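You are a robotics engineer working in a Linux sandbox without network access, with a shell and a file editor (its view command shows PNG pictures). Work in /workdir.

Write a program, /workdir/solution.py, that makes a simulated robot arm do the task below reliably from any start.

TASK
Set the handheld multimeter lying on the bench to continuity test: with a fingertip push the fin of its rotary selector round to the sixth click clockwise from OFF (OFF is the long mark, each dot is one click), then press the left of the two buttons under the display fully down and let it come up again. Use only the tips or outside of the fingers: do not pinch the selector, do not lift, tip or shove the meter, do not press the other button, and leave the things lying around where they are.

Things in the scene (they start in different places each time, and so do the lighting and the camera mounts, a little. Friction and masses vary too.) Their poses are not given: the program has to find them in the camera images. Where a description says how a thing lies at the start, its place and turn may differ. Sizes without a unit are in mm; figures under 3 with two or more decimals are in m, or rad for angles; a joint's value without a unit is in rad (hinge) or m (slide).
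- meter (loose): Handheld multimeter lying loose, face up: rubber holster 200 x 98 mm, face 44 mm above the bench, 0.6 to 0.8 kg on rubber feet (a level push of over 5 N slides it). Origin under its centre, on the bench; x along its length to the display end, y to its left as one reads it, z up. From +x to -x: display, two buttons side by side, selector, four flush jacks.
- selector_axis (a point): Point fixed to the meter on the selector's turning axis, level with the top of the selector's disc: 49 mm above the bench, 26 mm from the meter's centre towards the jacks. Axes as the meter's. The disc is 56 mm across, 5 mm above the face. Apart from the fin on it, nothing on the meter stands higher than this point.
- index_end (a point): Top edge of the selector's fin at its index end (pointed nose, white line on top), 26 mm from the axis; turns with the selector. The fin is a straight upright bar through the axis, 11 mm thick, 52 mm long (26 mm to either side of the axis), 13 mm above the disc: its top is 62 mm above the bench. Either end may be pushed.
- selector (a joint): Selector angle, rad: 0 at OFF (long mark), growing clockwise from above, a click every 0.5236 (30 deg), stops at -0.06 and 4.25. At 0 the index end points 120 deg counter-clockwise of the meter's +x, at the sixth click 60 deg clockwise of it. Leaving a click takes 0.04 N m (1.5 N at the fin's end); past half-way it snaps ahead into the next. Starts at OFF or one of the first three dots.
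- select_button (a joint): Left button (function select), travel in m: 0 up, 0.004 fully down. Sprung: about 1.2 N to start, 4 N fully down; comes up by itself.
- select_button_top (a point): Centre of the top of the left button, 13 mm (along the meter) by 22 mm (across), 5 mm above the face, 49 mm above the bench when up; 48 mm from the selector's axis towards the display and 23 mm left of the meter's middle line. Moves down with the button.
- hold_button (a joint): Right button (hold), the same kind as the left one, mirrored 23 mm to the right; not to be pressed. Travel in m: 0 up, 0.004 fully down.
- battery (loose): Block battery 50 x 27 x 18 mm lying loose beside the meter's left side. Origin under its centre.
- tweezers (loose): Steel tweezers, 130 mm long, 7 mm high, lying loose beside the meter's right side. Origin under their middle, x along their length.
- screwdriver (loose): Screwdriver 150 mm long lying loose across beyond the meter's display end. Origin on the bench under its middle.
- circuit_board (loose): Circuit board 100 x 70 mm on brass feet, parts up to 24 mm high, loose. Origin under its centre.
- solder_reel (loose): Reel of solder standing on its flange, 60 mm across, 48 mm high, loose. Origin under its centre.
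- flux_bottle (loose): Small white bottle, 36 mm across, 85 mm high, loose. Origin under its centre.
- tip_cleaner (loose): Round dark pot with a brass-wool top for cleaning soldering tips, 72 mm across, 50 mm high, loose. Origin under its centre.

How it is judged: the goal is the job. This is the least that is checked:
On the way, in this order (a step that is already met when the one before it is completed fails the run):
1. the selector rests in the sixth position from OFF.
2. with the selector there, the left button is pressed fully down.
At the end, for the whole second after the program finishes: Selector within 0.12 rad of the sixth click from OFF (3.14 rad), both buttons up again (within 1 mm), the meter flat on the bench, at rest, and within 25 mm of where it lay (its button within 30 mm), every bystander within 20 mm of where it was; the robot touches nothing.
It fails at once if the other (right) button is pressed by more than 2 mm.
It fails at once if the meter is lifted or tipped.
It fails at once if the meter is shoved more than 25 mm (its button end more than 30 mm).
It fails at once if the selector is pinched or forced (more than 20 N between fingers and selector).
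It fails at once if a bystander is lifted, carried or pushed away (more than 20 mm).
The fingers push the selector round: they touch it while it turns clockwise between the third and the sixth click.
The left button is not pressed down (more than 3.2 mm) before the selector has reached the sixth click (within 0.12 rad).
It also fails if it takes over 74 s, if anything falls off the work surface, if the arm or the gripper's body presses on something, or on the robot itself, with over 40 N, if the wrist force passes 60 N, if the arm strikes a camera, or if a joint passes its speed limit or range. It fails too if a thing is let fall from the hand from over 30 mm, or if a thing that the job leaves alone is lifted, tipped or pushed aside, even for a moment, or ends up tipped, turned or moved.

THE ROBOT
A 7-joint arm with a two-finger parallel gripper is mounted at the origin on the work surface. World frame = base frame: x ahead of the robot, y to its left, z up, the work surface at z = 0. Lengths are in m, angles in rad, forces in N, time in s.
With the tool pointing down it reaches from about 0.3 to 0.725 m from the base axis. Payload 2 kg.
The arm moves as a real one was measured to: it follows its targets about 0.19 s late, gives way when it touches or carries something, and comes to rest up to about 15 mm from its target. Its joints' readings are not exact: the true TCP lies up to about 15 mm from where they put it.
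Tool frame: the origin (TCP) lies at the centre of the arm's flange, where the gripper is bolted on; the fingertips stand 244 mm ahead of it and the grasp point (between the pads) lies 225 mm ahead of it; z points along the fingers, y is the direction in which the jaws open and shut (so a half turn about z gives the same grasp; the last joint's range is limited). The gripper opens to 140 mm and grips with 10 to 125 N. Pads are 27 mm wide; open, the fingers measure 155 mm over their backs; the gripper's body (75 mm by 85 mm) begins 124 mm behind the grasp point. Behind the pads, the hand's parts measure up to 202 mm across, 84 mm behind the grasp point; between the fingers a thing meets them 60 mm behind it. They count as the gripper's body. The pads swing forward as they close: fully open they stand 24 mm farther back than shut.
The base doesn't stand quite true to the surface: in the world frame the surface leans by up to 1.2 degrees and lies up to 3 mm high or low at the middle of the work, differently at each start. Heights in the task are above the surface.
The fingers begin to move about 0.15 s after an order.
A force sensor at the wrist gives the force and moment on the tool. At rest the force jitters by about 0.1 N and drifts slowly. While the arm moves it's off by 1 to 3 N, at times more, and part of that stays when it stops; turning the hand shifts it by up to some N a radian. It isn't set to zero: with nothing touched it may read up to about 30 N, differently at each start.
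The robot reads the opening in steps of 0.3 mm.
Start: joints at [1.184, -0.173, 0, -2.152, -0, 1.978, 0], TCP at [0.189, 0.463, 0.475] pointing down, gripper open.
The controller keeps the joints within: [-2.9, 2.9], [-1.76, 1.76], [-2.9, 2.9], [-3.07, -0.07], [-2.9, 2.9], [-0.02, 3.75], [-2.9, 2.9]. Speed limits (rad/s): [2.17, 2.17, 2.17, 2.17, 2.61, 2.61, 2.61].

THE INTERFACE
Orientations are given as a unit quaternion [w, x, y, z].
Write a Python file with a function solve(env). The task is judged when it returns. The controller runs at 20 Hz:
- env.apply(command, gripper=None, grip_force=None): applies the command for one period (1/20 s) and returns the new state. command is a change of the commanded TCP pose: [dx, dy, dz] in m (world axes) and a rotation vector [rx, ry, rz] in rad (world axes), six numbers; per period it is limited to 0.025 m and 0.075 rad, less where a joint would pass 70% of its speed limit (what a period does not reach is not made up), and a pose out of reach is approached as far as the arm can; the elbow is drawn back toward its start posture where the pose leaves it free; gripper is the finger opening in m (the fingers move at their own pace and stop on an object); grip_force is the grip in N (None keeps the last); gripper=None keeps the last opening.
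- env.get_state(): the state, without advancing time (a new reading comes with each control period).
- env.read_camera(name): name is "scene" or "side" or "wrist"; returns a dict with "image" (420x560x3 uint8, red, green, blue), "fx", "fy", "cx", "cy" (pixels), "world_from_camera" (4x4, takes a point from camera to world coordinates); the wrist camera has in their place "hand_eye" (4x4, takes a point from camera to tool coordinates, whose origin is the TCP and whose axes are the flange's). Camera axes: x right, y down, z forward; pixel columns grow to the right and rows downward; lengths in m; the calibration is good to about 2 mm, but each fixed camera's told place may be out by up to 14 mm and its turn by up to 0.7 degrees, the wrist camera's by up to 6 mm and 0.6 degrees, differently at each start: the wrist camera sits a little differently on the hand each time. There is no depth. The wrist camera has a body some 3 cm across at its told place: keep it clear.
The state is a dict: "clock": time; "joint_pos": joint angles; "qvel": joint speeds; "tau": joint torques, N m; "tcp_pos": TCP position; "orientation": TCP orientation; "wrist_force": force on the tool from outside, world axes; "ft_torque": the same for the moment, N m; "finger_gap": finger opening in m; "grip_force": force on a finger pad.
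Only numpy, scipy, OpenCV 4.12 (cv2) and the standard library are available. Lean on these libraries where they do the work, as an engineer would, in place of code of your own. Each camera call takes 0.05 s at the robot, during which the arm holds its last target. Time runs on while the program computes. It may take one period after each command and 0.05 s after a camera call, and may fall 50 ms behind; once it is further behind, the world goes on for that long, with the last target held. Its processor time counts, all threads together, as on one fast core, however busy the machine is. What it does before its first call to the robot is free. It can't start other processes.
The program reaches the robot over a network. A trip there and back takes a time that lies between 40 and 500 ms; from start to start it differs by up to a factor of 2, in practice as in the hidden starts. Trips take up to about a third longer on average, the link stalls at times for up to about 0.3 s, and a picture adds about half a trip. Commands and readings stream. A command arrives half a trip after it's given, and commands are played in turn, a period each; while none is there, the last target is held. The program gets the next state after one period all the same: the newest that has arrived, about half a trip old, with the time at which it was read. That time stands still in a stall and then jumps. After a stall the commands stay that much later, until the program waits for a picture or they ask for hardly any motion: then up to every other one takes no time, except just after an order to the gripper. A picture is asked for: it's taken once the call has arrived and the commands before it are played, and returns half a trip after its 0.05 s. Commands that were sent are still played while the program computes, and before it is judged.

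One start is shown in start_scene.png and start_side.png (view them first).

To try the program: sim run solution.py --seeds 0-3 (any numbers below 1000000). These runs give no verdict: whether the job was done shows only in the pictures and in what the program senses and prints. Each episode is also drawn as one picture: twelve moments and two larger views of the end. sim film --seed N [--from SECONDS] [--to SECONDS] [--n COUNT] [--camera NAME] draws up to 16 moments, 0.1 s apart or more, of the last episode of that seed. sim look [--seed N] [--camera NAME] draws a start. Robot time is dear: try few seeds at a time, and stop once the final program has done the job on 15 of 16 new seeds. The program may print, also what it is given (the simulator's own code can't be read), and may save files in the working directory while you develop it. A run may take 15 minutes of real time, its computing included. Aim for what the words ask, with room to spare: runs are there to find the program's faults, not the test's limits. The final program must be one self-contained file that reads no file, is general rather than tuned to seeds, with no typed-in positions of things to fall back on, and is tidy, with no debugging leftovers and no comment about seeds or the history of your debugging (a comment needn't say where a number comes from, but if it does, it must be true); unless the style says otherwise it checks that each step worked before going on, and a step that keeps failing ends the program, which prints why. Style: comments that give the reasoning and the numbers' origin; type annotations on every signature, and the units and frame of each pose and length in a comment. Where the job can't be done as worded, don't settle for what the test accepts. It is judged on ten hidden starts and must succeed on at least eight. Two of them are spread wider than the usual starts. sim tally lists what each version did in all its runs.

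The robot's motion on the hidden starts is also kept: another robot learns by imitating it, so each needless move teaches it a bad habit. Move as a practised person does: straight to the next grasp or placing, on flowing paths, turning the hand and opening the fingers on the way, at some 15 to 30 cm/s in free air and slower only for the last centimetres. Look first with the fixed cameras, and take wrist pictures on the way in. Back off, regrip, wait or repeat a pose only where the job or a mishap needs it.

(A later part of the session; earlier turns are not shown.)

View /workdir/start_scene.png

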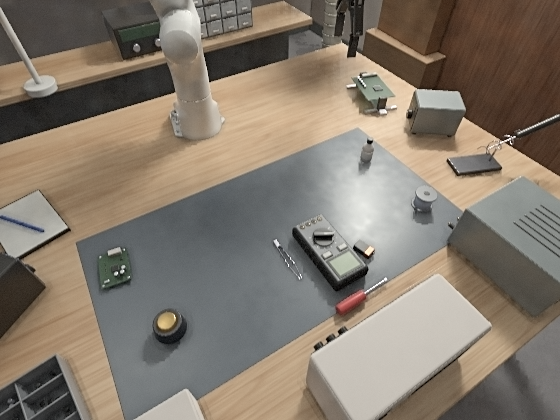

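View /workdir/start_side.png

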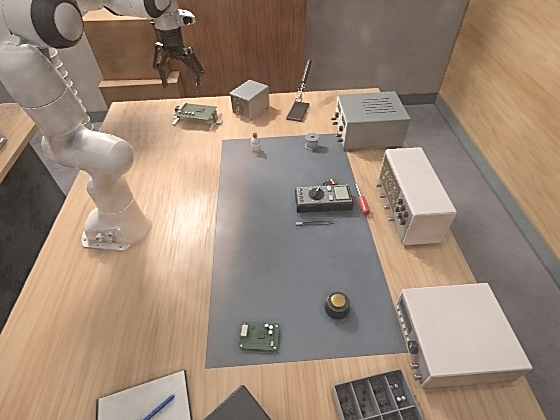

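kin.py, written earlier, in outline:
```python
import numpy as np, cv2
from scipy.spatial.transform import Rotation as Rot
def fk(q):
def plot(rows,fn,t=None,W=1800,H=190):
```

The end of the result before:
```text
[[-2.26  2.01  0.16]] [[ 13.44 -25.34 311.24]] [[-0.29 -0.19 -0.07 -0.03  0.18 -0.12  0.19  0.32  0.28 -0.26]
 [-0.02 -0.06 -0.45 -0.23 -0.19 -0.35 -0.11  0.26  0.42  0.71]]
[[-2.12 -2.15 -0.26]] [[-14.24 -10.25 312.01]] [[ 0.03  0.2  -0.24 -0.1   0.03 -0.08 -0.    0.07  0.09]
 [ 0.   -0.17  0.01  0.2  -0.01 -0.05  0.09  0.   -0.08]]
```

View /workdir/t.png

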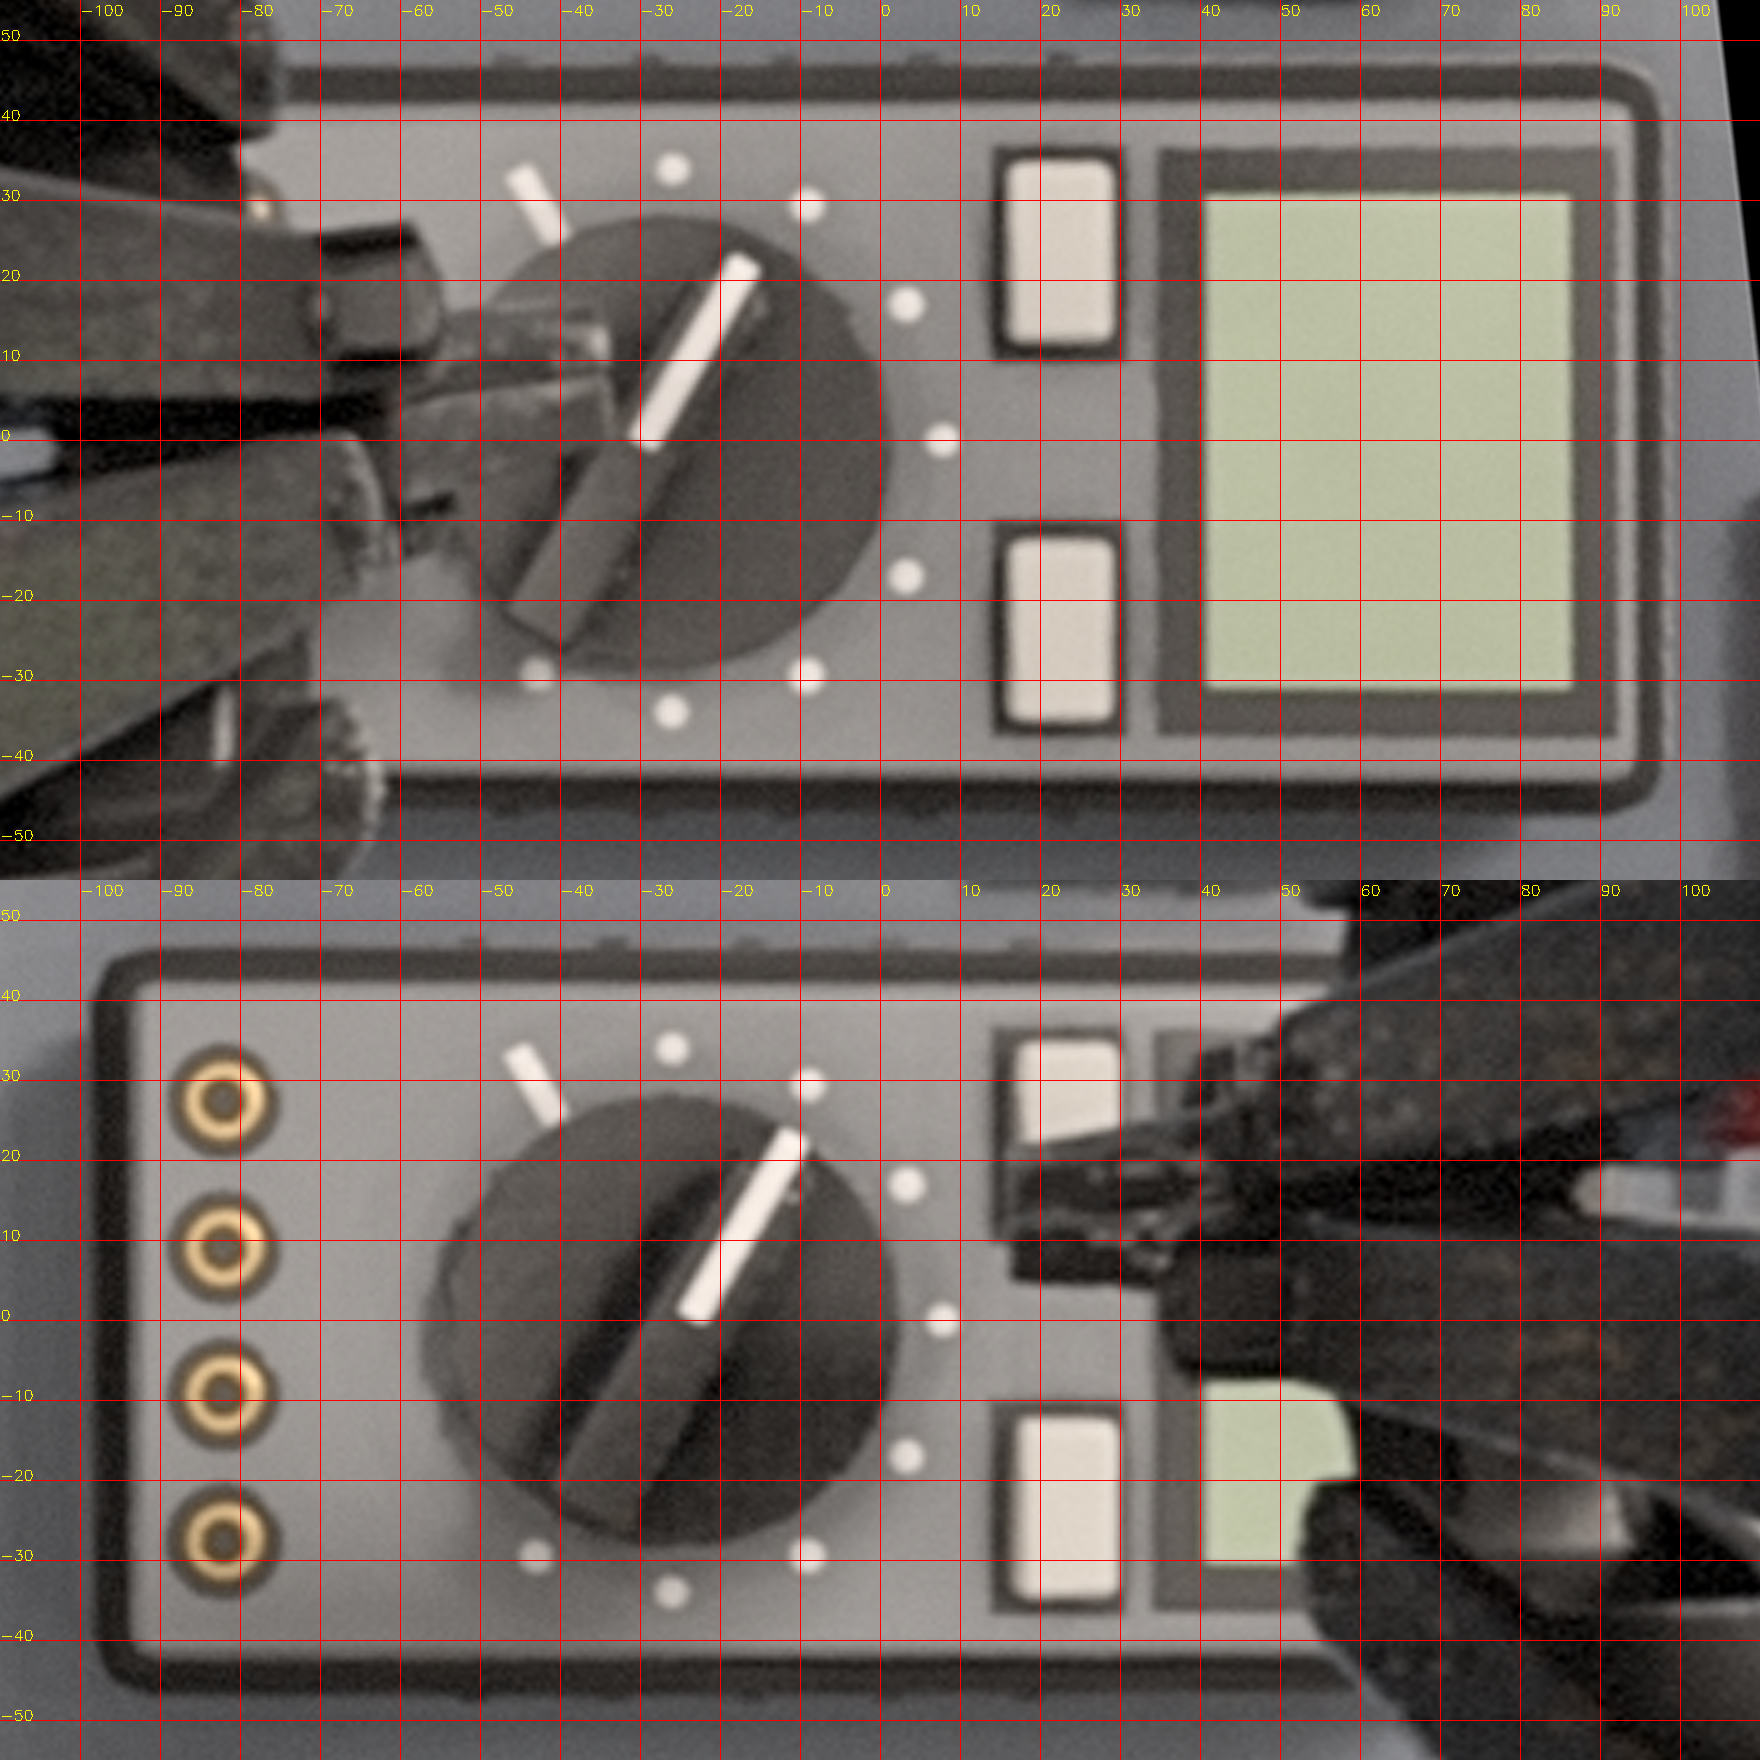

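```bash
cd /workdir; cat > fake.py <<'E'
"""Offline stand-in for the arm, fitted to the probe log."""
from kin import *
KQ=np.array([40,30,50,25,35,25,10.]);DQ=np.array([4,6,5,5,3,2,1.]);KX=np.array([400]*3+[15]*3);DX=np.array([37]*3+[2]*3)
Q0=np.array([1.184,-0.173,0,-2.152,0,1.978,0])
class Fake:
    def __init__(s,rng=None,trip=.06,q=Q0,spread=.25):
        s.f=np.array([.75,1.15,.6,.8,.87,.5,.35]);s.b=np.array([.3,.5,0,.05,-.15,-.2,0])
        if rng is not None: s.f=s.f*(1+spread*rng.uniform(-1,1,7));s.b=s.b*rng.uniform(-.5,1.3,7)
        s.q=q.copy();s.v=np.zeros(7);s.qd=q.copy();s.T=fk(q)[0];s.t=0;s.trip=trip;s.hist=[(-9,q.copy())];s.lam=np.zeros(7);s.contact=None;s.F=np.zeros(3);s.trace=[]
    def get_state(s):
        T=fk(s.q)[0];return dict(clock=s.t,joint_pos=s.q.copy(),qvel=s.v.copy(),tcp_pos=T[:3,3],orientation=Rot.from_matrix(T[:3,:3]).as_quat(scalar_first=True),wrist_force=s.F.copy(),finger_gap=0.)
    def apply(s,c,gripper=None,grip_force=None):
        s.T=s.T.copy();s.T[:3,3]+=c[:3];s.T[:3,:3]=Rot.from_rotvec(c[3:]).as_matrix()@s.T[:3,:3]
        for it in range(2):
            T,J=fk(s.qd);Jp=np.linalg.pinv(J);e=np.r_[s.T[:3,3]-T[:3,3],Rot.from_matrix(s.T[:3,:3]@T[:3,:3].T).as_rotvec()]
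            s.qd=s.qd+Jp@e+(it==0)*.037*(np.eye(7)-Jp@J)@(np.array([0,1,1,1,1,1,0])*(Q0-s.qd))
        s.hist.append((s.t+s.trip+.067,s.qd));s.hist=s.hist[-20:]
        M=dyn(s.q)[0]+.1*np.eye(7);T,J=fk(s.q);K=np.diag(KQ)+J.T@(KX[:,None]*J);D=np.diag(DQ)+J.T@(DX[:,None]*J);h=.005
        A=np.linalg.inv(M+h*D);ts=[a for a,_ in s.hist];qs=np.array([b for _,b in s.hist]);q0=s.q.copy()
        r=T[:3,2]*.244;Jt=J[:3]+np.cross(J[3:].T,r).T
        for i in range(10):
            qd=np.array([np.interp(s.t,ts,qs[:,j]) for j in range(7)])
            if s.contact: s.F=s.contact(T[:3,3]+r+Jt@(s.q-q0),np.arctan2(T[1,0],T[0,0])+J[5]@(s.q-q0),h)
            v=A@(M@s.v+h*(K@(qd-s.q)+s.b+Jt.T@s.F+s.lam))
            for _ in range(6):
                for j in range(7):
                    n=min(max(s.lam[j]-v[j]/(h*A[j,j]),-s.f[j]),s.f[j]);v+=A[:,j]*h*(n-s.lam[j]);s.lam[j]=n
            s.v=v;s.q=s.q+h*v;s.t+=h
        return s.get_state()
if __name__=='__main__':
    import pickle
    log,pics=pickle.load(open('data/p1.pkl','rb'));e=Fake();a=[];b=[];pk=[p[4] for p in pics]
    for i,(p,y,st) in enumerate(log):
        if i in pk and i>0:
            for _ in range(3): e.apply(np.zeros(6))
        R=(Rot.from_euler('z',y)*Rot.from_euler('x',np.pi)).as_matrix()
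        s=e.apply(np.r_[p-e.T[:3,3],Rot.from_matrix(R@e.T[:3,:3].T).as_rotvec()])
        tip=lambda s:s['tcp_pos']+Rot.from_quat(s['orientation'],scalar_first=True).apply([0,0,.244])-p+[0,0,.244]
        a.append(tip(s));b.append(tip(st))
    a=np.array(a)[170:]*1e3;b=np.array(b)[170:]*1e3;print(np.std(a-b,0));plot([(n,[a[:,j],b[:,j]]) for j,n in enumerate('xyz')],'t.png',H=250)
E
export OMP_NUM_THREADS=1; time python fake.py
```

View /workdir/t.png

```text
[0.48480784 0.63892536 0.27784829]

real	0m7.836s
user	0m7.214s
sys	0m0.250s
```

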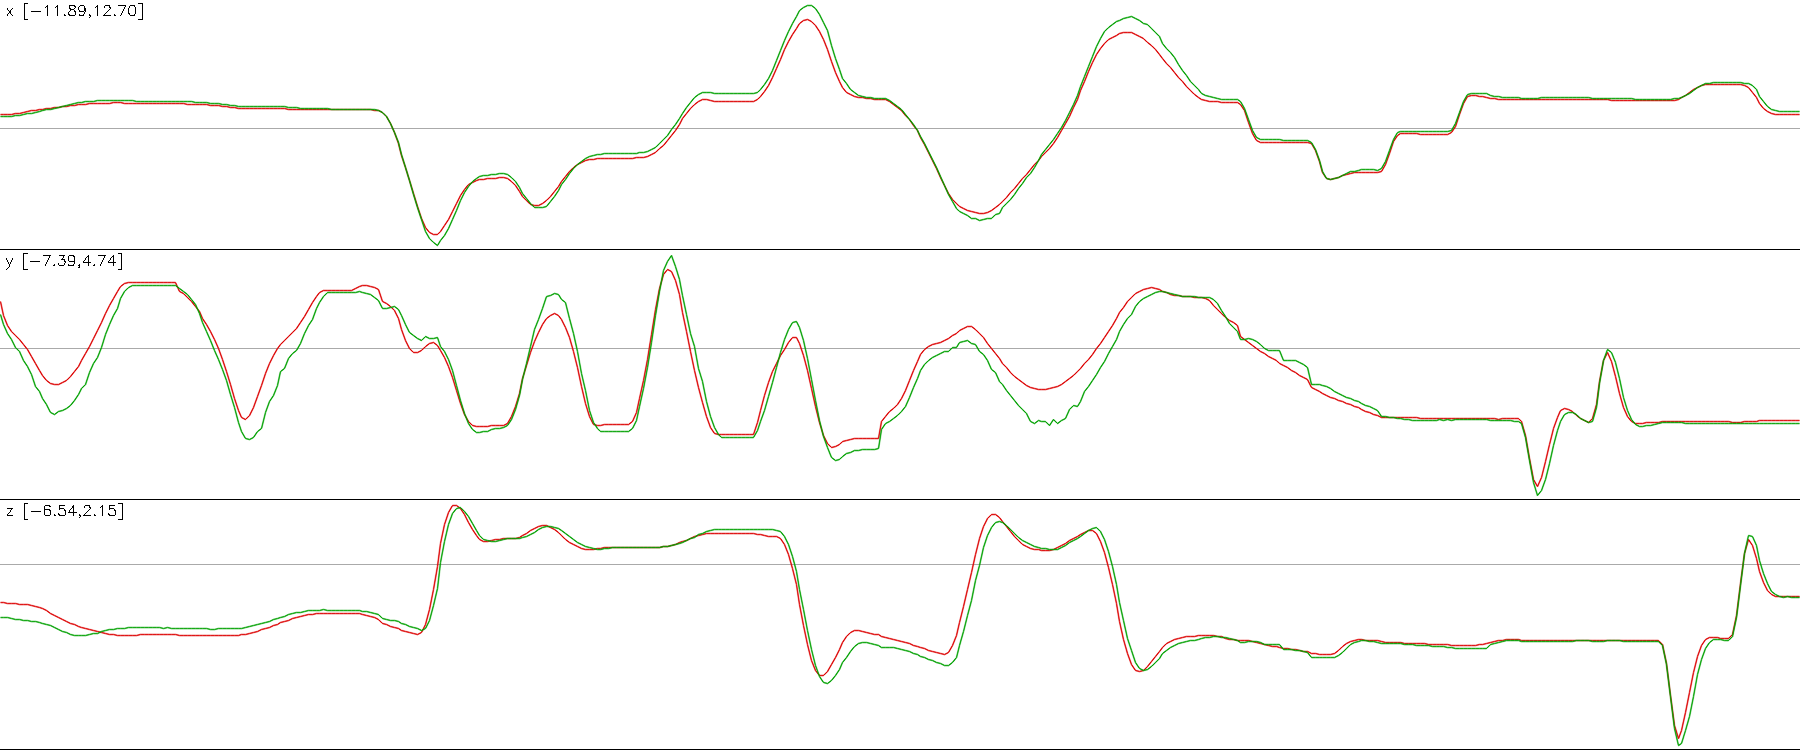

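```bash
cd /workdir; cat > part_head.py <<'E'
"""Set a handheld multimeter to continuity test with the tip of the shut gripper.

1. The fixed cameras find the meter and read its selector. The wrist camera is
   located on the hand from its picture of the two open pads.
2. Just above the selector, a wrist picture gives the meter's pose relative to the
   fingertip, which takes the errors of the joint readings out of the problem.
3. The back of one finger pushes an end of the fin round, the hand turning with it.
4. A picture confirms the sixth click; the tip then presses the left button until
   the wrist feels it bottom out, and leaves.

Units are m, rad, N and s unless a name or a comment says mm, px or degrees.
Frames: world (the robot's base, as its joint readings have it), tool, camera, and
meter (origin on the bench under its centre, x to the display, y left, z up).
`a_from_b` is a 4x4 pose that takes a point from frame b to frame a. "Tip" is the
centre of the end of the shut fingers; "yaw" is the heading of the tool's x axis.
"""

from dataclasses import dataclass
from typing import Any, Callable

import cv2
import numpy as np
from scipy.ndimage import map_coordinates
from scipy.optimize import least_squares
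from scipy.spatial.transform import Rotation

cv2.setNumThreads(1)  # All threads' time is charged, so more of them gain nothing.

Array = np.ndarray
Shot = dict[str, Any]  # What env.read_camera returns.

# The meter, from the task's description (m, meter frame).
FACE_Z = 0.044
AXIS = np.array([-0.026, 0.0, 0.049])  # Selector axis, on top of the disc.
FIN_TOP_Z = 0.062
FIN_HALF_THICKNESS = 0.0055
BUTTON = np.array([0.022, 0.023, 0.049])  # Top of the left button when it is up.
BUTTON_TRAVEL = 0.004
CLICK = np.radians(30)
OFF_HEADING = np.radians(120)  # Of the index end at OFF, from the meter's x axis.
GOAL_CLICK = 6

# The gripper (m, tool frame). The pad's thickness is measured in wrist pictures.
TIP = np.array([0.0, 0.0, 0.244])
OPEN_TIP_Z = 0.220  # Fully open, the pads stand 24 mm farther back.
PAD_HALF_WIDTH = 0.0135
PAD_THICKNESS = 0.0073


class StepFailed(Exception):
    """A step could not be done or confirmed; the message says why."""


# ---------------------------------------------------------------- geometry


def pose(rotation: Array, position: Array) -> Array:
    """4x4 pose from a 3x3 rotation and a position (m, in the outer frame)."""
    matrix = np.eye(4)
    matrix[:3, :3], matrix[:3, 3] = rotation, position
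    return matrix


def about_z(angle: float) -> Array:
    """3x3 rotation by `angle` (rad) counter-clockwise about z."""
    c, s = np.cos(angle), np.sin(angle)
    return np.array([[c, -s, 0.0], [s, c, 0.0], [0.0, 0.0, 1.0]])


def heading(a_from_b: Array) -> float:
    """Direction (rad) of b's x axis in a's x-y plane."""
    return float(np.arctan2(a_from_b[1, 0], a_from_b[0, 0]))


def transform(a_from_b: Array, points: Array) -> Array:
    """Points (m) in frame b, taken to frame a."""
    return points @ a_from_b[:3, :3].T + a_from_b[:3, 3]


def intrinsics(shot: Shot) -> Array:
    """3x3 camera matrix (px)."""
    return np.array([[shot["fx"], 0, shot["cx"]], [0, shot["fy"], shot["cy"]], [0, 0, 1.0]])


def project(shot: Shot, camera_from_b: Array, points: Array) -> Array:
    """Pixels (column, row) of points (m) given in frame b."""
    rays = transform(camera_from_b, points) @ intrinsics(shot).T
    return rays[..., :2] / rays[..., 2:]


def top_view(image: Array, shot: Shot, camera_from_b: Array, centre: Array,
             half_size: tuple[int, int], step: float) -> Array:
    """Resample `image` on the level plane through `centre` (m, frame b).

    Columns run along b's x and rows along its y, `step` m apart, `half_size` px to
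    either side of the centre.
    """
    corner = centre - step * np.array([*half_size, 0])
    plane = np.column_stack([step * camera_from_b[:3, :2], transform(camera_from_b, corner)])
    size = (2 * half_size[0] + 1, 2 * half_size[1] + 1)
    return cv2.warpPerspective(image, intrinsics(shot) @ plane, size,
                               flags=cv2.INTER_LINEAR | cv2.WARP_INVERSE_MAP)


def peak(scores: Array) -> tuple[float, Array]:
    """Highest score, and its sub-pixel (column, row) offset from the map's centre."""
    _, best, _, (column, row) = cv2.minMaxLoc(scores)
    place = np.array([column, row], float)
    for axis, (line, i) in enumerate([(scores[row], column), (scores[:, column], row)]):
        if 0 < i < len(line) - 1:  # Vertex of the parabola through three neighbours.
            bend = 2 * line[i] - line[i - 1] - line[i + 1]
            place[axis] += 0.5 * (line[i + 1] - line[i - 1]) / max(bend, 1e-9)
    return best, place - (np.array(scores.shape[::-1]) - 1) / 2


E
cat > part_vision.py <<'E'
# ---------------------------------------------------------------- seeing the meter

# Layout of the face (mm, meter frame), measured in rectified wrist pictures.
DOT_RADIUS_MM = 34.0
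JACKS_MM = [(-82.0, y) for y in (-27.6, -9.2, 9.2, 27.6)]
DISPLAY_X_MM = (40.2, 86.2)
DISPLAY_HALF_WIDTH_MM = 31.0
DRAWING_STEP = 0.00025  # m per px of the drawing of the face.


def dial_point_mm(click: float, radius_mm: float) -> tuple[float, float]:
    """Place (mm, meter frame) at `radius_mm` from the axis, toward a click."""
    angle = OFF_HEADING - click * CLICK
    return 1e3 * AXIS[0] + radius_mm * np.cos(angle), radius_mm * np.sin(angle)


def draw_face() -> Array:
    """Grey drawing of the meter from above, centred on its origin, without the fin."""
    x, y = np.meshgrid(np.arange(-440, 441), np.arange(-240, 241))
    x, y = 1e3 * DRAWING_STEP * x, 1e3 * DRAWING_STEP * y  # mm, meter frame.
    face = np.full(x.shape, 110, np.float32)  # Grey levels are those of a typical picture.

    def box(x_range: tuple[float, float], y_mid: float, half_width: float, grey: int) -> None:
        face[(x > x_range[0]) & (x < x_range[1]) & (abs(y - y_mid) < half_width)] = grey

    def disc(centre: tuple[float, float], radius: float, grey: int) -> None:
        face[np.hypot(x - centre[0], y - centre[1]) < radius] = grey

    box((-99, 99), 0, 48, 50)  # Holster.
    box((-94, 94), 0, 42.3, 145)  # Face.
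    box((34.3, 92), 0, 37, 85)  # Display's frame.
    box(DISPLAY_X_MM, 0, DISPLAY_HALF_WIDTH_MM, 190)
    for side in (-23, 23):  # Buttons in their dark surrounds.
        box((13.5, 30.5), side, 13, 75)
        box((15.5, 28.5), side, 11, 215)
    for jack in JACKS_MM:
        for radius, grey in ((7.0, 85), (5.0, 185), (2.6, 85)):
            disc(jack, radius, grey)
    disc(dial_point_mm(0, 0), 28, 75)
    for click in range(1, 9):
        disc(dial_point_mm(click, DOT_RADIUS_MM), 2.2, 220)
    for radius in np.arange(30.5, 37.1, 0.5):  # The long OFF mark.
        disc(dial_point_mm(0, radius), 1.8, 220)
    return face


FACE = draw_face()


def face_patch(centre: Array, half_size: tuple[int, int], step: float) -> Array:
    """The drawing round `centre` (m, meter frame) as top_view would show it."""
    zoom = step / DRAWING_STEP
    corner = (np.array(FACE.shape[::-1]) - 1) / 2 + centre[:2] / DRAWING_STEP
    corner -= zoom * np.array(half_size)
    return cv2.warpAffine(cv2.GaussianBlur(FACE, (0, 0), 0.7 * zoom),
                          np.column_stack([zoom * np.eye(2), corner]),
                          (2 * half_size[0] + 1, 2 * half_size[1] + 1),
                          flags=cv2.INTER_LINEAR | cv2.WARP_INVERSE_MAP)


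def detail(view: Array) -> Array:
    """A top view less its slow shading, so that glare and shadows count for little."""
    return view - cv2.GaussianBlur(view, (0, 0), 5)


FACE_CENTRE = np.array([0.0, 0.0, FACE_Z])  # m, meter frame.
SEARCH_STEP = 0.0025  # m per px: about what a fixed camera resolves on the bench.
WHOLE_FACE = detail(face_patch(FACE_CENTRE, (43, 23), SEARCH_STEP))[4:-4, 4:-4]

# Marks that show up well enough to be located one by one (m, meter frame).
MARKS = 1e-3 * np.array(
    [(*dial_point_mm(click, DOT_RADIUS_MM), 44) for click in range(1, 9)]
    + [(*jack, 44) for jack in JACKS_MM]
    + [(x, side * DISPLAY_HALF_WIDTH_MM, 44) for x in DISPLAY_X_MM for side in (-1, 1)])
MARK_STEP = 0.0005  # m per px: about what the wrist camera resolves at the tip.
MARK_HALF_PX = [8] * 8 + [15] * 4 + [9] * 4  # Each patch holds its mark and no other.
MARK_PATCHES = [face_patch(mark, (half, half), MARK_STEP)
                for mark, half in zip(MARKS, MARK_HALF_PX)]


def grey(shot: Shot) -> Array:
    """The picture as floating-point grey levels."""
    return cv2.cvtColor(shot["image"], cv2.COLOR_RGB2GRAY).astype(np.float32)


def search_face(image: Array, shot: Shot, camera_from_b: Array, yaws: Array,
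                reach: float) -> tuple[float, Array]:
    """Best match (correlation, b_from_meter) of the whole face.

    The meter is taken to stand on b's x-y plane, within `reach` (m) of b's origin and
    at one of the `yaws` (rad).
    """
    half_size = tuple(side // 2 + round(reach / SEARCH_STEP) for side in WHOLE_FACE.shape[::-1])
    matches = []
    for yaw in yaws:
        turn = pose(about_z(yaw), np.zeros(3))
        view = top_view(image, shot, camera_from_b @ turn, FACE_CENTRE, half_size, SEARCH_STEP)
        # The noise floor keeps blank areas, whose correlation is 0/0, from matching.
        view = detail(view) + np.indices(view.shape, np.float32).sum(axis=0) % 2
        score, offset = peak(cv2.matchTemplate(view, WHOLE_FACE, cv2.TM_CCOEFF_NORMED))
        matches.append((score, turn @ pose(np.eye(3), [*(SEARCH_STEP * offset), 0])))
    return max(matches, key=lambda match: match[0])


def index_contrast(shot: Shot, camera_from_meter: Array, clicks: Array) -> Array:
    """How much brighter than its flanks the fin's white line is, were it at `clicks`."""
    # Samples (m) along the line and on the dark fin top and disc to either side of it.
    along, across = np.meshgrid(np.linspace(0.005, 0.022, 12), [0.0, -0.0045, 0.0045])
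    strip = np.stack([along, across, np.full_like(along, FIN_TOP_Z - AXIS[2])], axis=-1)
    points = np.array([AXIS + strip @ about_z(OFF_HEADING - c * CLICK).T for c in clicks])
    pixels = project(shot, camera_from_meter, points)
    levels = map_coordinates(grey(shot), [pixels[..., 1], pixels[..., 0]], order=1)
    return (levels[:, 0] - levels[:, 1:].mean(axis=1)).mean(axis=1)


def find_meter(shots: list[Shot]) -> tuple[Array, int]:
    """Rough world_from_meter and the selector's click, from the fixed cameras."""
    views = [(grey(shot), shot, np.linalg.inv(shot["world_from_camera"])) for shot in shots]
    # The search covers the arm's reach ahead of it, at every heading.
    world_from_area = pose(np.eye(3), [0.5, 0.0, 0.0])
    candidates = []
    for image, shot, camera_from_world in views:
        _, area_from_meter = search_face(image, shot, camera_from_world @ world_from_area,
                                         np.radians(np.arange(0, 360, 10)), 0.4)
        guess = world_from_area @ area_from_meter
        # Every camera then looks closely there; their told poses disagree by some cm.
        matches = [search_face(*view[:2], view[2] @ guess, np.radians(np.arange(-8, 9, 2)), 0.05)
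                   for view in views]
        candidates.append((np.mean([score for score, _ in matches]), guess,
                           [match for _, match in matches]))
    score, guess, matches = max(candidates, key=lambda candidate: candidate[0])
    DEBUG['coarse'] = [c[0] for c in candidates], matches
    if score < 0.4:
        raise StepFailed(f"the fixed cameras do not show the meter (match {score:.2f})")
    contrast = sum(index_contrast(shot, camera_from_world @ guess @ match, np.arange(4))
                   for (_, shot, camera_from_world), match in zip(views, matches))
    DEBUG['contrast'] = contrast
    mean = np.mean(matches, axis=0)
    return guess @ pose(about_z(heading(mean)), mean[:3, 3]), int(np.argmax(contrast))


def hidden_by_hand(shot: Shot, camera_from_tool: Array) -> Array:
    """Mask of the wrist picture's pixels that the shut gripper may cover."""
    near_edge = project(shot, camera_from_tool, TIP - [PAD_HALF_WIDTH, 0, 0])
    # Right half of its outline (px from the tip's near edge), with a margin.
    right = np.array([(20, -6), (22, 20), (36, 26), (38, 44), (85, 44), (300, 200), (300, 300)])
    outline = near_edge + np.vstack([right, right[::-1] * [-1, 1]])
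    mask = np.zeros(shot["image"].shape[:2], np.uint8)
    return cv2.fillPoly(mask, [outline.round().astype(np.int32)], 1).astype(bool)


def locate_meter(shot: Shot, camera_from_tool: Array, guess: Array, reach: float) -> Array:
    """camera_from_meter in a wrist picture, from a `guess` good to `reach` (m)."""
    image, hidden = grey(shot), hidden_by_hand(shot, camera_from_tool)
    blanked = np.where(hidden, np.median(image[~hidden]), image)
    score, shift = search_face(cv2.GaussianBlur(blanked, (0, 0), 2), shot, guess,
                               np.radians(np.arange(-6, 7, 2)), reach)
    camera_from_meter = guess @ shift
    matrix = intrinsics(shot)
    # The first window (px) allows for a wrong height, yet is short of the next mark.
    for window in (14, 5, 3):
        points, pixels = [], []
        for mark, patch in zip(MARKS, MARK_PATCHES):
            half = patch.shape[0] // 2 + window
            view = top_view(image, shot, camera_from_meter, mark, (half, half), MARK_STEP)
            match, offset = peak(cv2.matchTemplate(view, patch, cv2.TM_CCOEFF_NORMED))
            pixel = project(shot, camera_from_meter, mark + [*(MARK_STEP * offset), 0])
            column, row = pixel.round().astype(int)
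            inside = 8 <= column < image.shape[1] - 8 and 8 <= row < image.shape[0] - 8
            if match > 0.75 and inside and not hidden[row, column]:
                points.append(mark)
                pixels.append(pixel)
        if len(points) < 6:
            raise StepFailed(f"only {len(points)} of the meter's marks are in view")
        points, pixels = np.array(points), np.array(pixels)

        def moved(twist: Array) -> Array:
            """The pose turned (rad) and shifted (m) in the meter frame."""
            return camera_from_meter @ pose(Rotation.from_rotvec(twist[:3]).as_matrix(), twist[3:])

        def misfit(twist: Array) -> Array:
            return (project(shot, moved(twist), points) - pixels).ravel()

        # A robust loss, as a shadow or a glint may displace a mark.
        fit = least_squares(misfit, np.zeros(6), loss="soft_l1", f_scale=0.3, x_scale="jac", max_nfev=20)
        camera_from_meter = moved(fit.x)
    errors = np.linalg.norm(fit.fun.reshape(-1, 2), axis=1)  # px.
    DEBUG['fine'] = score, points, pixels, errors
    if np.sum(errors < 1.0) < 6:
        raise StepFailed("the marks in the wrist picture do not fit the meter")
    return camera_from_meter


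def read_selector(shot: Shot, camera_from_meter: Array) -> float:
    """The selector's position, in clicks from OFF, in a wrist picture."""
    clicks = np.arange(-0.5, 8.5, 0.04)
    contrast = index_contrast(shot, camera_from_meter, clicks)
    DEBUG['line'] = contrast.max()
    if contrast.max() < 30:  # Grey levels; in plain view the line gives over 100.
        raise StepFailed("the selector's white line is not in view")
    # The line is broad, so take the middle of the peak rather than its highest sample.
    near = abs(clicks - clicks[np.argmax(contrast)]) < 0.5
    return float(np.average(clicks, weights=near * np.maximum(contrast - 0.6 * contrast.max(), 0)))


# ---------------------------------------------------------------- seeing the fingers


def pad_outline(side: int, gap: float) -> list[Array]:
    """Edges of an open pad that the wrist camera sees against the bench.

    Each is a row of points (m, tool frame); `side` is the sign of the pad's y.
    """
    inner, outer = side * gap / 2, side * (gap / 2 + PAD_THICKNESS)
    x, z = PAD_HALF_WIDTH, OPEN_TIP_Z
    edges = [((-x, inner, z), (x, inner, z)),  # End of the gripping face.
             ((-x, inner, z), (-x, outer, z)),  # End of the flank facing the camera.
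             ((-x, outer, z), (-x, outer, z - 0.035)),  # Along the back.
             ((x, inner, z), (x, inner, z - 0.025))]  # Along the gripping face's far side.
    return [np.linspace(start, end, 24)[2:-2] for start, end in edges]


def calibrate_wrist(shot: Shot, gap: float) -> Array:
    """camera_from_tool, corrected so that the open pads lie where the picture has them.

    The told mount may put the fingertip 8 mm out, more than the fin allows. The pads'
    place in the picture fixes the camera sideways, their known `gap` (m) in depth.
    """
    image = cv2.GaussianBlur(shot["image"].astype(np.float32), (0, 0), 0.8)
    gradient = np.stack([cv2.Sobel(image, cv2.CV_32F, 1, 0, scale=1 / 8),
                         cv2.Sobel(image, cv2.CV_32F, 0, 1, scale=1 / 8)], axis=-1)
    told = np.linalg.inv(shot["hand_eye"])
    corners = np.array([(-PAD_HALF_WIDTH, side * gap / 2, OPEN_TIP_Z) for side in (-1, 1)])

    def mounted(change: Array) -> Array:
        """The told mount, rolled about the line of sight (rad) and shifted (m)."""
        return pose(about_z(change[0]), change[1:]) @ told

    camera_from_tool = told
    for window in (26, 5, 2):  # px; the outline's shape is updated between the passes.
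        seen = []
        for side, corner in zip((-1, 1), project(shot, camera_from_tool, corners)):
            scores = np.zeros((2 * window + 1,) * 2, np.float32)
            for edge in pad_outline(side, gap):
                pixels = project(shot, camera_from_tool, edge)
                dx, dy = pixels[-1] - pixels[0]
                normal = np.float32([dy, -dx] / np.hypot(dx, dy))
                # Colour counts too, as a pad can be as grey as the mat; the square
                # root keeps one glint from outweighing a whole edge.
                strength = np.sqrt(np.linalg.norm(gradient @ normal, axis=-1))
                for pixel in pixels:
                    scores += cv2.getRectSubPix(strength, scores.shape, tuple(pixel))
            seen.append(corner + peak(scores)[1])
        fit = least_squares(lambda change: (project(shot, mounted(change), corners) - seen).ravel(),
                            np.zeros(4))
        camera_from_tool = mounted(fit.x)
    DEBUG['cal'] = fit.x, seen
    if abs(fit.x[0]) > 0.025 or np.linalg.norm(fit.x[1:]) > 0.016:  # Beyond any mount's error.
        raise StepFailed("the fingers are not where the wrist camera should see them")
    return camera_from_tool


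E
(cat part_head.py; echo "DEBUG={}"; cat part_vision.py) > vis.py
cat > tv.py <<'E'
import pickle,time
from vis import *
np.set_printoptions(precision=2,suppress=True,linewidth=200)
log,pics=pickle.load(open('data/p1.pkl','rb'))
t=time.time();W,k=find_meter([pics[0][1],pics[1][1]]);print(W[:3,3]*1e3,np.degrees(heading(W)),k,DEBUG['coarse'][0],DEBUG['contrast'],time.time()-t)
t=time.time();C=calibrate_wrist(pics[2][1],.14);print(DEBUG['cal'][0]*1e3,DEBUG['cal'][1],time.time()-t,project(pics[2][1],C,TIP-[.0135,0,0]))
for i,(n,c,a,b,k,p,y) in enumerate(pics):
    if n!='wrist' or i<3: continue
    T=pose(Rotation.from_quat(b['orientation'],scalar_first=True).as_matrix(),b['tcp_pos']);t=time.time()
    try:
        M=locate_meter(c,C,C@np.linalg.inv(T)@W,.04);dt=time.time()-t
        WM=T@np.linalg.inv(C)@M;s,P,px,e=DEBUG['fine']
        print(i,'%.2f'%s,len(P),'%.2f %.2f'%(np.median(e),e.max()),'axis',transform(WM,AXIS)*1e3,'yaw %.2f'%np.degrees(heading(WM)),'tilt',np.degrees(WM[:2,2]),'t %.2f'%dt,end=' ')
        print('%.2f'%read_selector(c,M),int(DEBUG['line']))
    except StepFailed as ex: print(i,ex)
out=[]
for i in range(26,38):
    sh=dict(pics[2][1]);sh['image']=cv2.imread(f'pics/look_{i}.png')[...,::-1].copy()
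    try: C=calibrate_wrist(sh,.14)
    except StepFailed as ex: print(ex)
    print(i,DEBUG['cal'][0]*1e3)
    im=cv2.resize(sh['image'][...,::-1],None,fx=3,fy=3,interpolation=cv2.INTER_CUBIC)
    for s in(-1,1):
        for e in pad_outline(s,.14):
            for p in project(sh,C,e)[::2]: cv2.circle(im,tuple(((p+.5)*3-.5).round().astype(int)),1,(0,255,0),-1)
    out.append(np.hstack([im[660:1050,180:480],im[660:1050,1200:1500]]))
cv2.imwrite('t.png',np.vstack([np.hstack(out[i:i+3]) for i in range(0,12,3)]))
for i,j in zip([1,2,3,4,5,6,8,9,10,11,12,13],range(14,26)):
    sh=[dict(pics[0][1],image=cv2.imread(f'pics/look_{i}.png')[...,::-1].copy()),dict(pics[1][1],image=cv2.imread(f'pics/look_{j}.png')[...,::-1].copy())]
    try: W,k=find_meter(sh);print(W[:3,3]*1e3,round(np.degrees(heading(W))),k,np.array(DEBUG['coarse'][0]),DEBUG['contrast'])
    except StepFailed as ex: print(ex)
E
OMP_NUM_THREADS=1 python tv.py
```

View /workdir/t.png

```text
[580.2  -18.08   0.  ] 84.0 2 [np.float64(0.7123869061470032), np.float64(0.7195304334163666)] [-11.44 -15.82 169.85 -38.81] 1.3958933353424072
[-4.04  2.15  4.44 -3.67] [array([425.54, 248.44]), array([135.54, 249.7 ])] 1.2314674854278564 [280.4  236.22]
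3 0.73 7 0.14 0.42 axis [596.37 -59.68  45.57] yaw 83.43 tilt [-2.31  0.72] t 0.10 3 the selector's white line is not in view
4 0.73 6 0.12 0.40 axis [595.71 -59.33  45.48] yaw 83.70 tilt [-2.33  0.66] t 0.08 4 the selector's white line is not in view
5 0.72 6 0.12 0.38 axis [595.69 -59.32  45.41] yaw 83.72 tilt [-2.46  0.61] t 0.07 5 the selector's white line is not in view
6 0.61 11 0.10 0.30 axis [593.6  -56.81  45.93] yaw 83.79 tilt [-0.28 -0.67] t 0.07 2.03 166
7 0.74 11 0.16 0.88 axis [594.2  -56.45  48.61] yaw 83.69 tilt [-0.31  1.99] t 0.07 1.95 161
8 0.62 9 0.29 1.05 axis [596.05 -55.71  48.19] yaw 83.71 tilt [-0.64  0.67] t 0.07 1.93 138
9 0.64 13 0.15 0.67 axis [595.19 -54.85  48.61] yaw 83.87 tilt [-1.89 -1.44] t 0.07 2.06 169
10 0.64 12 0.25 1.14 axis [595.91 -54.93  48.37] yaw 83.76 tilt [-0.87  0.31] t 0.08 1.98 172
11 0.73 14 0.23 1.25 axis [595.71 -55.74  48.02] yaw 83.69 tilt [-1.04  0.76] t 0.08 1.97 172
12 0.75 14 0.18 1.20 axis [595.12 -56.28  47.72] yaw 83.69 tilt [-0.66  1.01] t 0.08 1.97 162
13 0.74 11 0.21 0.95 axis [594.35 -55.79  48.73] yaw 83.67 tilt [-0.36  2.01] t 0.08 1.95 163
14 0.64 13 0.12 0.60 axis [595.22 -54.8   48.64] yaw 83.89 tilt [-1.81 -1.5 ] t 0.08 2.06 172
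15 0.63 12 0.10 0.64 axis [595.24 -54.74  48.7 ] yaw 83.87 tilt [-1.83 -1.48] t 0.08 2.05 170
16 0.63 11 0.07 0.16 axis [595.29 -54.77  48.65] yaw 83.84 tilt [-1.62 -1.58] t 0.08 2.05 172
17 0.63 11 0.08 0.23 axis [595.26 -54.63  48.7 ] yaw 83.82 tilt [-1.77 -1.57] t 0.08 2.05 171
18 0.63 11 0.08 0.21 axis [595.27 -54.59  48.65] yaw 83.83 tilt [-1.7  -1.38] t 0.08 2.04 169
19 0.64 13 0.12 0.63 axis [595.23 -54.69  48.86] yaw 83.86 tilt [-1.99 -1.61] t 0.08 2.06 171
20 0.63 11 0.08 0.20 axis [595.27 -54.61  48.6 ] yaw 83.83 tilt [-1.66 -1.4 ] t 0.09 2.05 172
21 0.64 11 0.09 0.19 axis [595.35 -54.72  48.69] yaw 83.83 tilt [-1.7  -1.65] t 0.08 2.05 171
22 0.63 11 0.08 0.22 axis [595.31 -54.67  48.67] yaw 83.85 tilt [-1.72 -1.54] t 0.09 2.05 170
26 [-4.3   2.15  4.41 -3.7 ]
27 [-1.07 -3.34  3.45 -3.  ]
28 [7.4  1.88 4.75 0.8 ]
29 [ 1.03  1.01  1.29 -5.57]
30 [-0.72  0.61 -1.07  1.65]
31 [ 5.4   2.69 -4.43 -2.29]
32 [ 0.14  2.38  2.59 -6.86]
33 [-1.58 -0.37  1.57 -4.21]
34 [ 9.89 -0.5   2.68 -3.28]
35 [ 3.1   3.57  0.91 -3.99]
36 [-0.73 -3.27  3.39  1.18]
37 [8.57 3.34 5.1  0.29]
[580.2  -18.09   0.  ] 84 2 [0.71 0.72] [-12.   -15.78 170.63 -40.86]
[636.21 166.2    0.  ] -52 2 [0.63 0.62] [-14.05 -24.92 170.94 -11.  ]
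[578.85 146.21   0.  ] -151 0 [0.51 0.5 ] [198.59 -22.34  -5.3   21.97]
[619.81 -12.86   0.  ] 6 2 [0.64 0.64] [-30.53 -46.89 220.49 -42.31]
[553.98  -9.28   0.  ] 72 1 [0.72 0.73] [-52.01 197.43 -47.49 -29.19]
[527.99 227.5    0.  ] -117 0 [0.62 0.61] [121.42  -9.96   8.02   0.83]
[492.98  17.08   0.  ] 168 3 [0.68 0.68] [  3.25  -8.9  -25.48 130.06]
[575.78 105.07   0.  ] -100 1 [0.57 0.58] [-11.13  13.3  -10.49  -5.07]
[649.57 134.68   0.  ] -37 1 [0.69 0.65] [-31.37  57.11  11.57  -9.75]
[576.48  72.08   0.  ] 152 2 [0.65 0.68] [-11.95 -15.35 137.53 -46.53]
[618.74 -40.01   0.  ] 82 1 [0.6  0.62] [ 23.08  60.11 -19.57 -13.83]
[599.29  29.84   0.  ] -46 3 [0.65 0.67] [-14.58 -12.22 -46.49 194.64]
```

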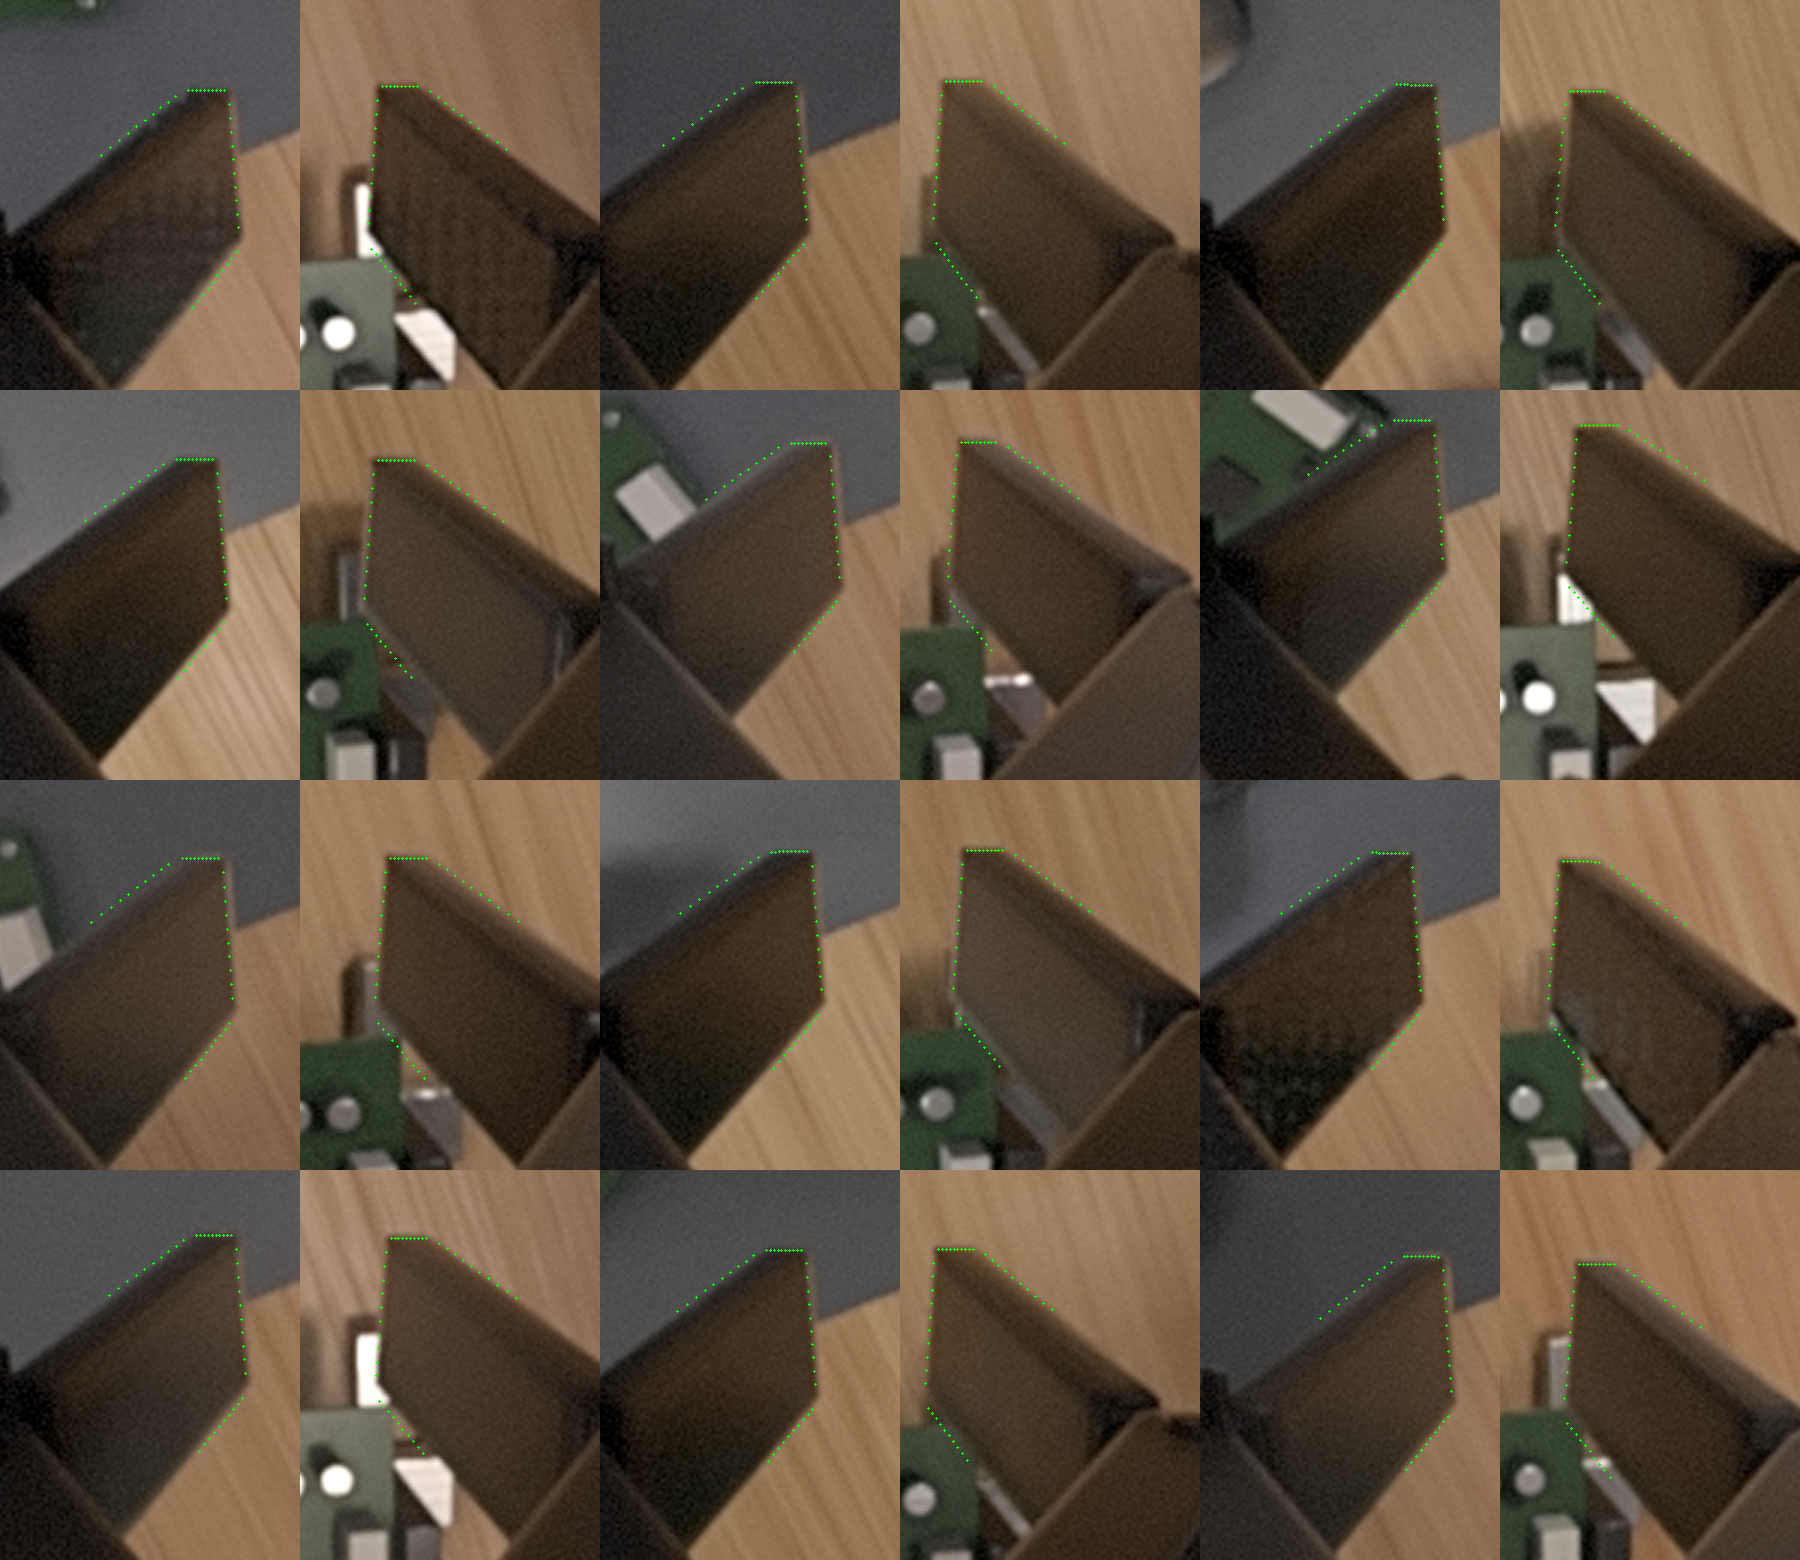

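```bash
cd /workdir; cat > ba.py <<'E'
import pickle,time
from vis import *
np.set_printoptions(precision=2,suppress=True,linewidth=200)
log,pics=pickle.load(open('data/p1.pkl','rb'))
W,k=find_meter([pics[0][1],pics[1][1]]);C=calibrate_wrist(pics[2][1],.14);obs=[]
for i in range(3,16):
    n,c,a,b,k,p,y=pics[i]
    T=pose(Rotation.from_quat(b['orientation'],scalar_first=True).as_matrix(),b['tcp_pos'])
    M=locate_meter(c,C,C@np.linalg.inv(T)@W,.04);s,P,px,e=DEBUG['fine']
    obs.append((c,T,M,[int(np.argmin(np.linalg.norm(MARKS-q,axis=1))) for q in P],px))
def tw(x): return pose(Rotation.from_rotvec(x[:3]).as_matrix(),x[3:])
def marks(x):
    m=MARKS.copy();m[8:12,0]+=x[0];m[8:12,1]*=1+x[1];m[8:12,2]+=x[2];m[12:14,0]+=x[3];m[14:,0]+=x[4];m[12:,1]+=np.sign(m[12:,1])*x[5];m[12:,2]+=x[6];return m
for usek in (0,1):
  def res(x):
    m=marks(x);o=[]
    for j,(c,T,M,ids,px) in enumerate(obs):
        P=transform(M@tw(x[9+6*j:15+6*j]),m[ids]);u=P[:,:2]/P[:,2:];u=u*(1+usek*x[7]*(u**2).sum(1,keepdims=True));o.append((u*c['fx']+[c['cx'],c['cy']]-px).ravel())
    return np.hstack(o)
  r=least_squares(res,np.zeros(9+6*len(obs)),loss='soft_l1',f_scale=.3,x_scale='jac');print(np.std(r.fun),r.x[:7]*1e3,r.x[7]);print(marks(r.x)[8:]*1e3)
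  for j,(c,T,M,ids,px) in enumerate(obs):
    WM=T@np.linalg.inv(C)@M@tw(r.x[9+6*j:15+6*j]);print(j+3,transform(WM,AXIS)*1e3,np.degrees(WM[:2,2]))
E
OMP_NUM_THREADS=1 python ba.py
```

```text
0.05703810129989749 [  0.38 -12.77   0.48   0.43  -0.58  -0.33   1.15] 2.701988841022761
[[-81.62 -27.25  44.48]
 [-81.62  -9.08  44.48]
 [-81.62   9.08  44.48]
 [-81.62  27.25  44.48]
 [ 40.63 -30.67  45.15]
 [ 40.63  30.67  45.15]
 [ 85.62 -30.67  45.15]
 [ 85.62  30.67  45.15]]
3 [596.15 -58.9   48.41] [-0.93  0.03]
4 [595.48 -58.5   48.76] [-0.44  0.09]
5 [595.47 -58.49  48.69] [-0.58  0.04]
6 [593.57 -56.68  46.73] [-0.17  1.  ]
7 [594.19 -56.63  48.14] [-0.47  0.88]
8 [595.63 -55.71  48.88] [-1.12  0.9 ]
9 [595.26 -54.7   49.35] [-1.17  0.6 ]
10 [595.68 -55.01  49.15] [-1.11  0.76]
11 [595.46 -55.77  48.7 ] [-1.16  0.96]
12 [594.96 -56.29  48.27] [-0.72  0.96]
13 [594.33 -55.97  48.28] [-0.48  0.97]
14 [595.29 -54.66  49.38] [-1.1   0.51]
15 [595.31 -54.6   49.38] [-1.18  0.59]
0.05702922779129168 [  0.37 -12.72   0.49   0.44  -0.57  -0.32   1.14] -0.0011467656448183457
[[-81.63 -27.25  44.49]
 [-81.63  -9.08  44.49]
 [-81.63   9.08  44.49]
 [-81.63  27.25  44.49]
 [ 40.64 -30.68  45.14]
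 [ 40.64  30.68  45.14]
 [ 85.63 -30.68  45.14]
 [ 85.63  30.68  45.14]]
3 [596.16 -58.91  48.36] [-0.96  0.01]
4 [595.49 -58.51  48.71] [-0.47  0.07]
5 [595.47 -58.51  48.64] [-0.6   0.02]
6 [593.57 -56.67  46.77] [-0.18  0.95]
7 [594.19 -56.63  48.14] [-0.47  0.86]
8 [595.63 -55.71  48.89] [-1.14  0.9 ]
9 [595.26 -54.7   49.36] [-1.17  0.6 ]
10 [595.67 -55.01  49.16] [-1.11  0.75]
11 [595.46 -55.77  48.7 ] [-1.16  0.95]
12 [594.96 -56.3   48.27] [-0.72  0.94]
13 [594.33 -55.97  48.28] [-0.49  0.95]
14 [595.29 -54.66  49.39] [-1.1   0.51]
15 [595.31 -54.6   49.39] [-1.18  0.58]
```

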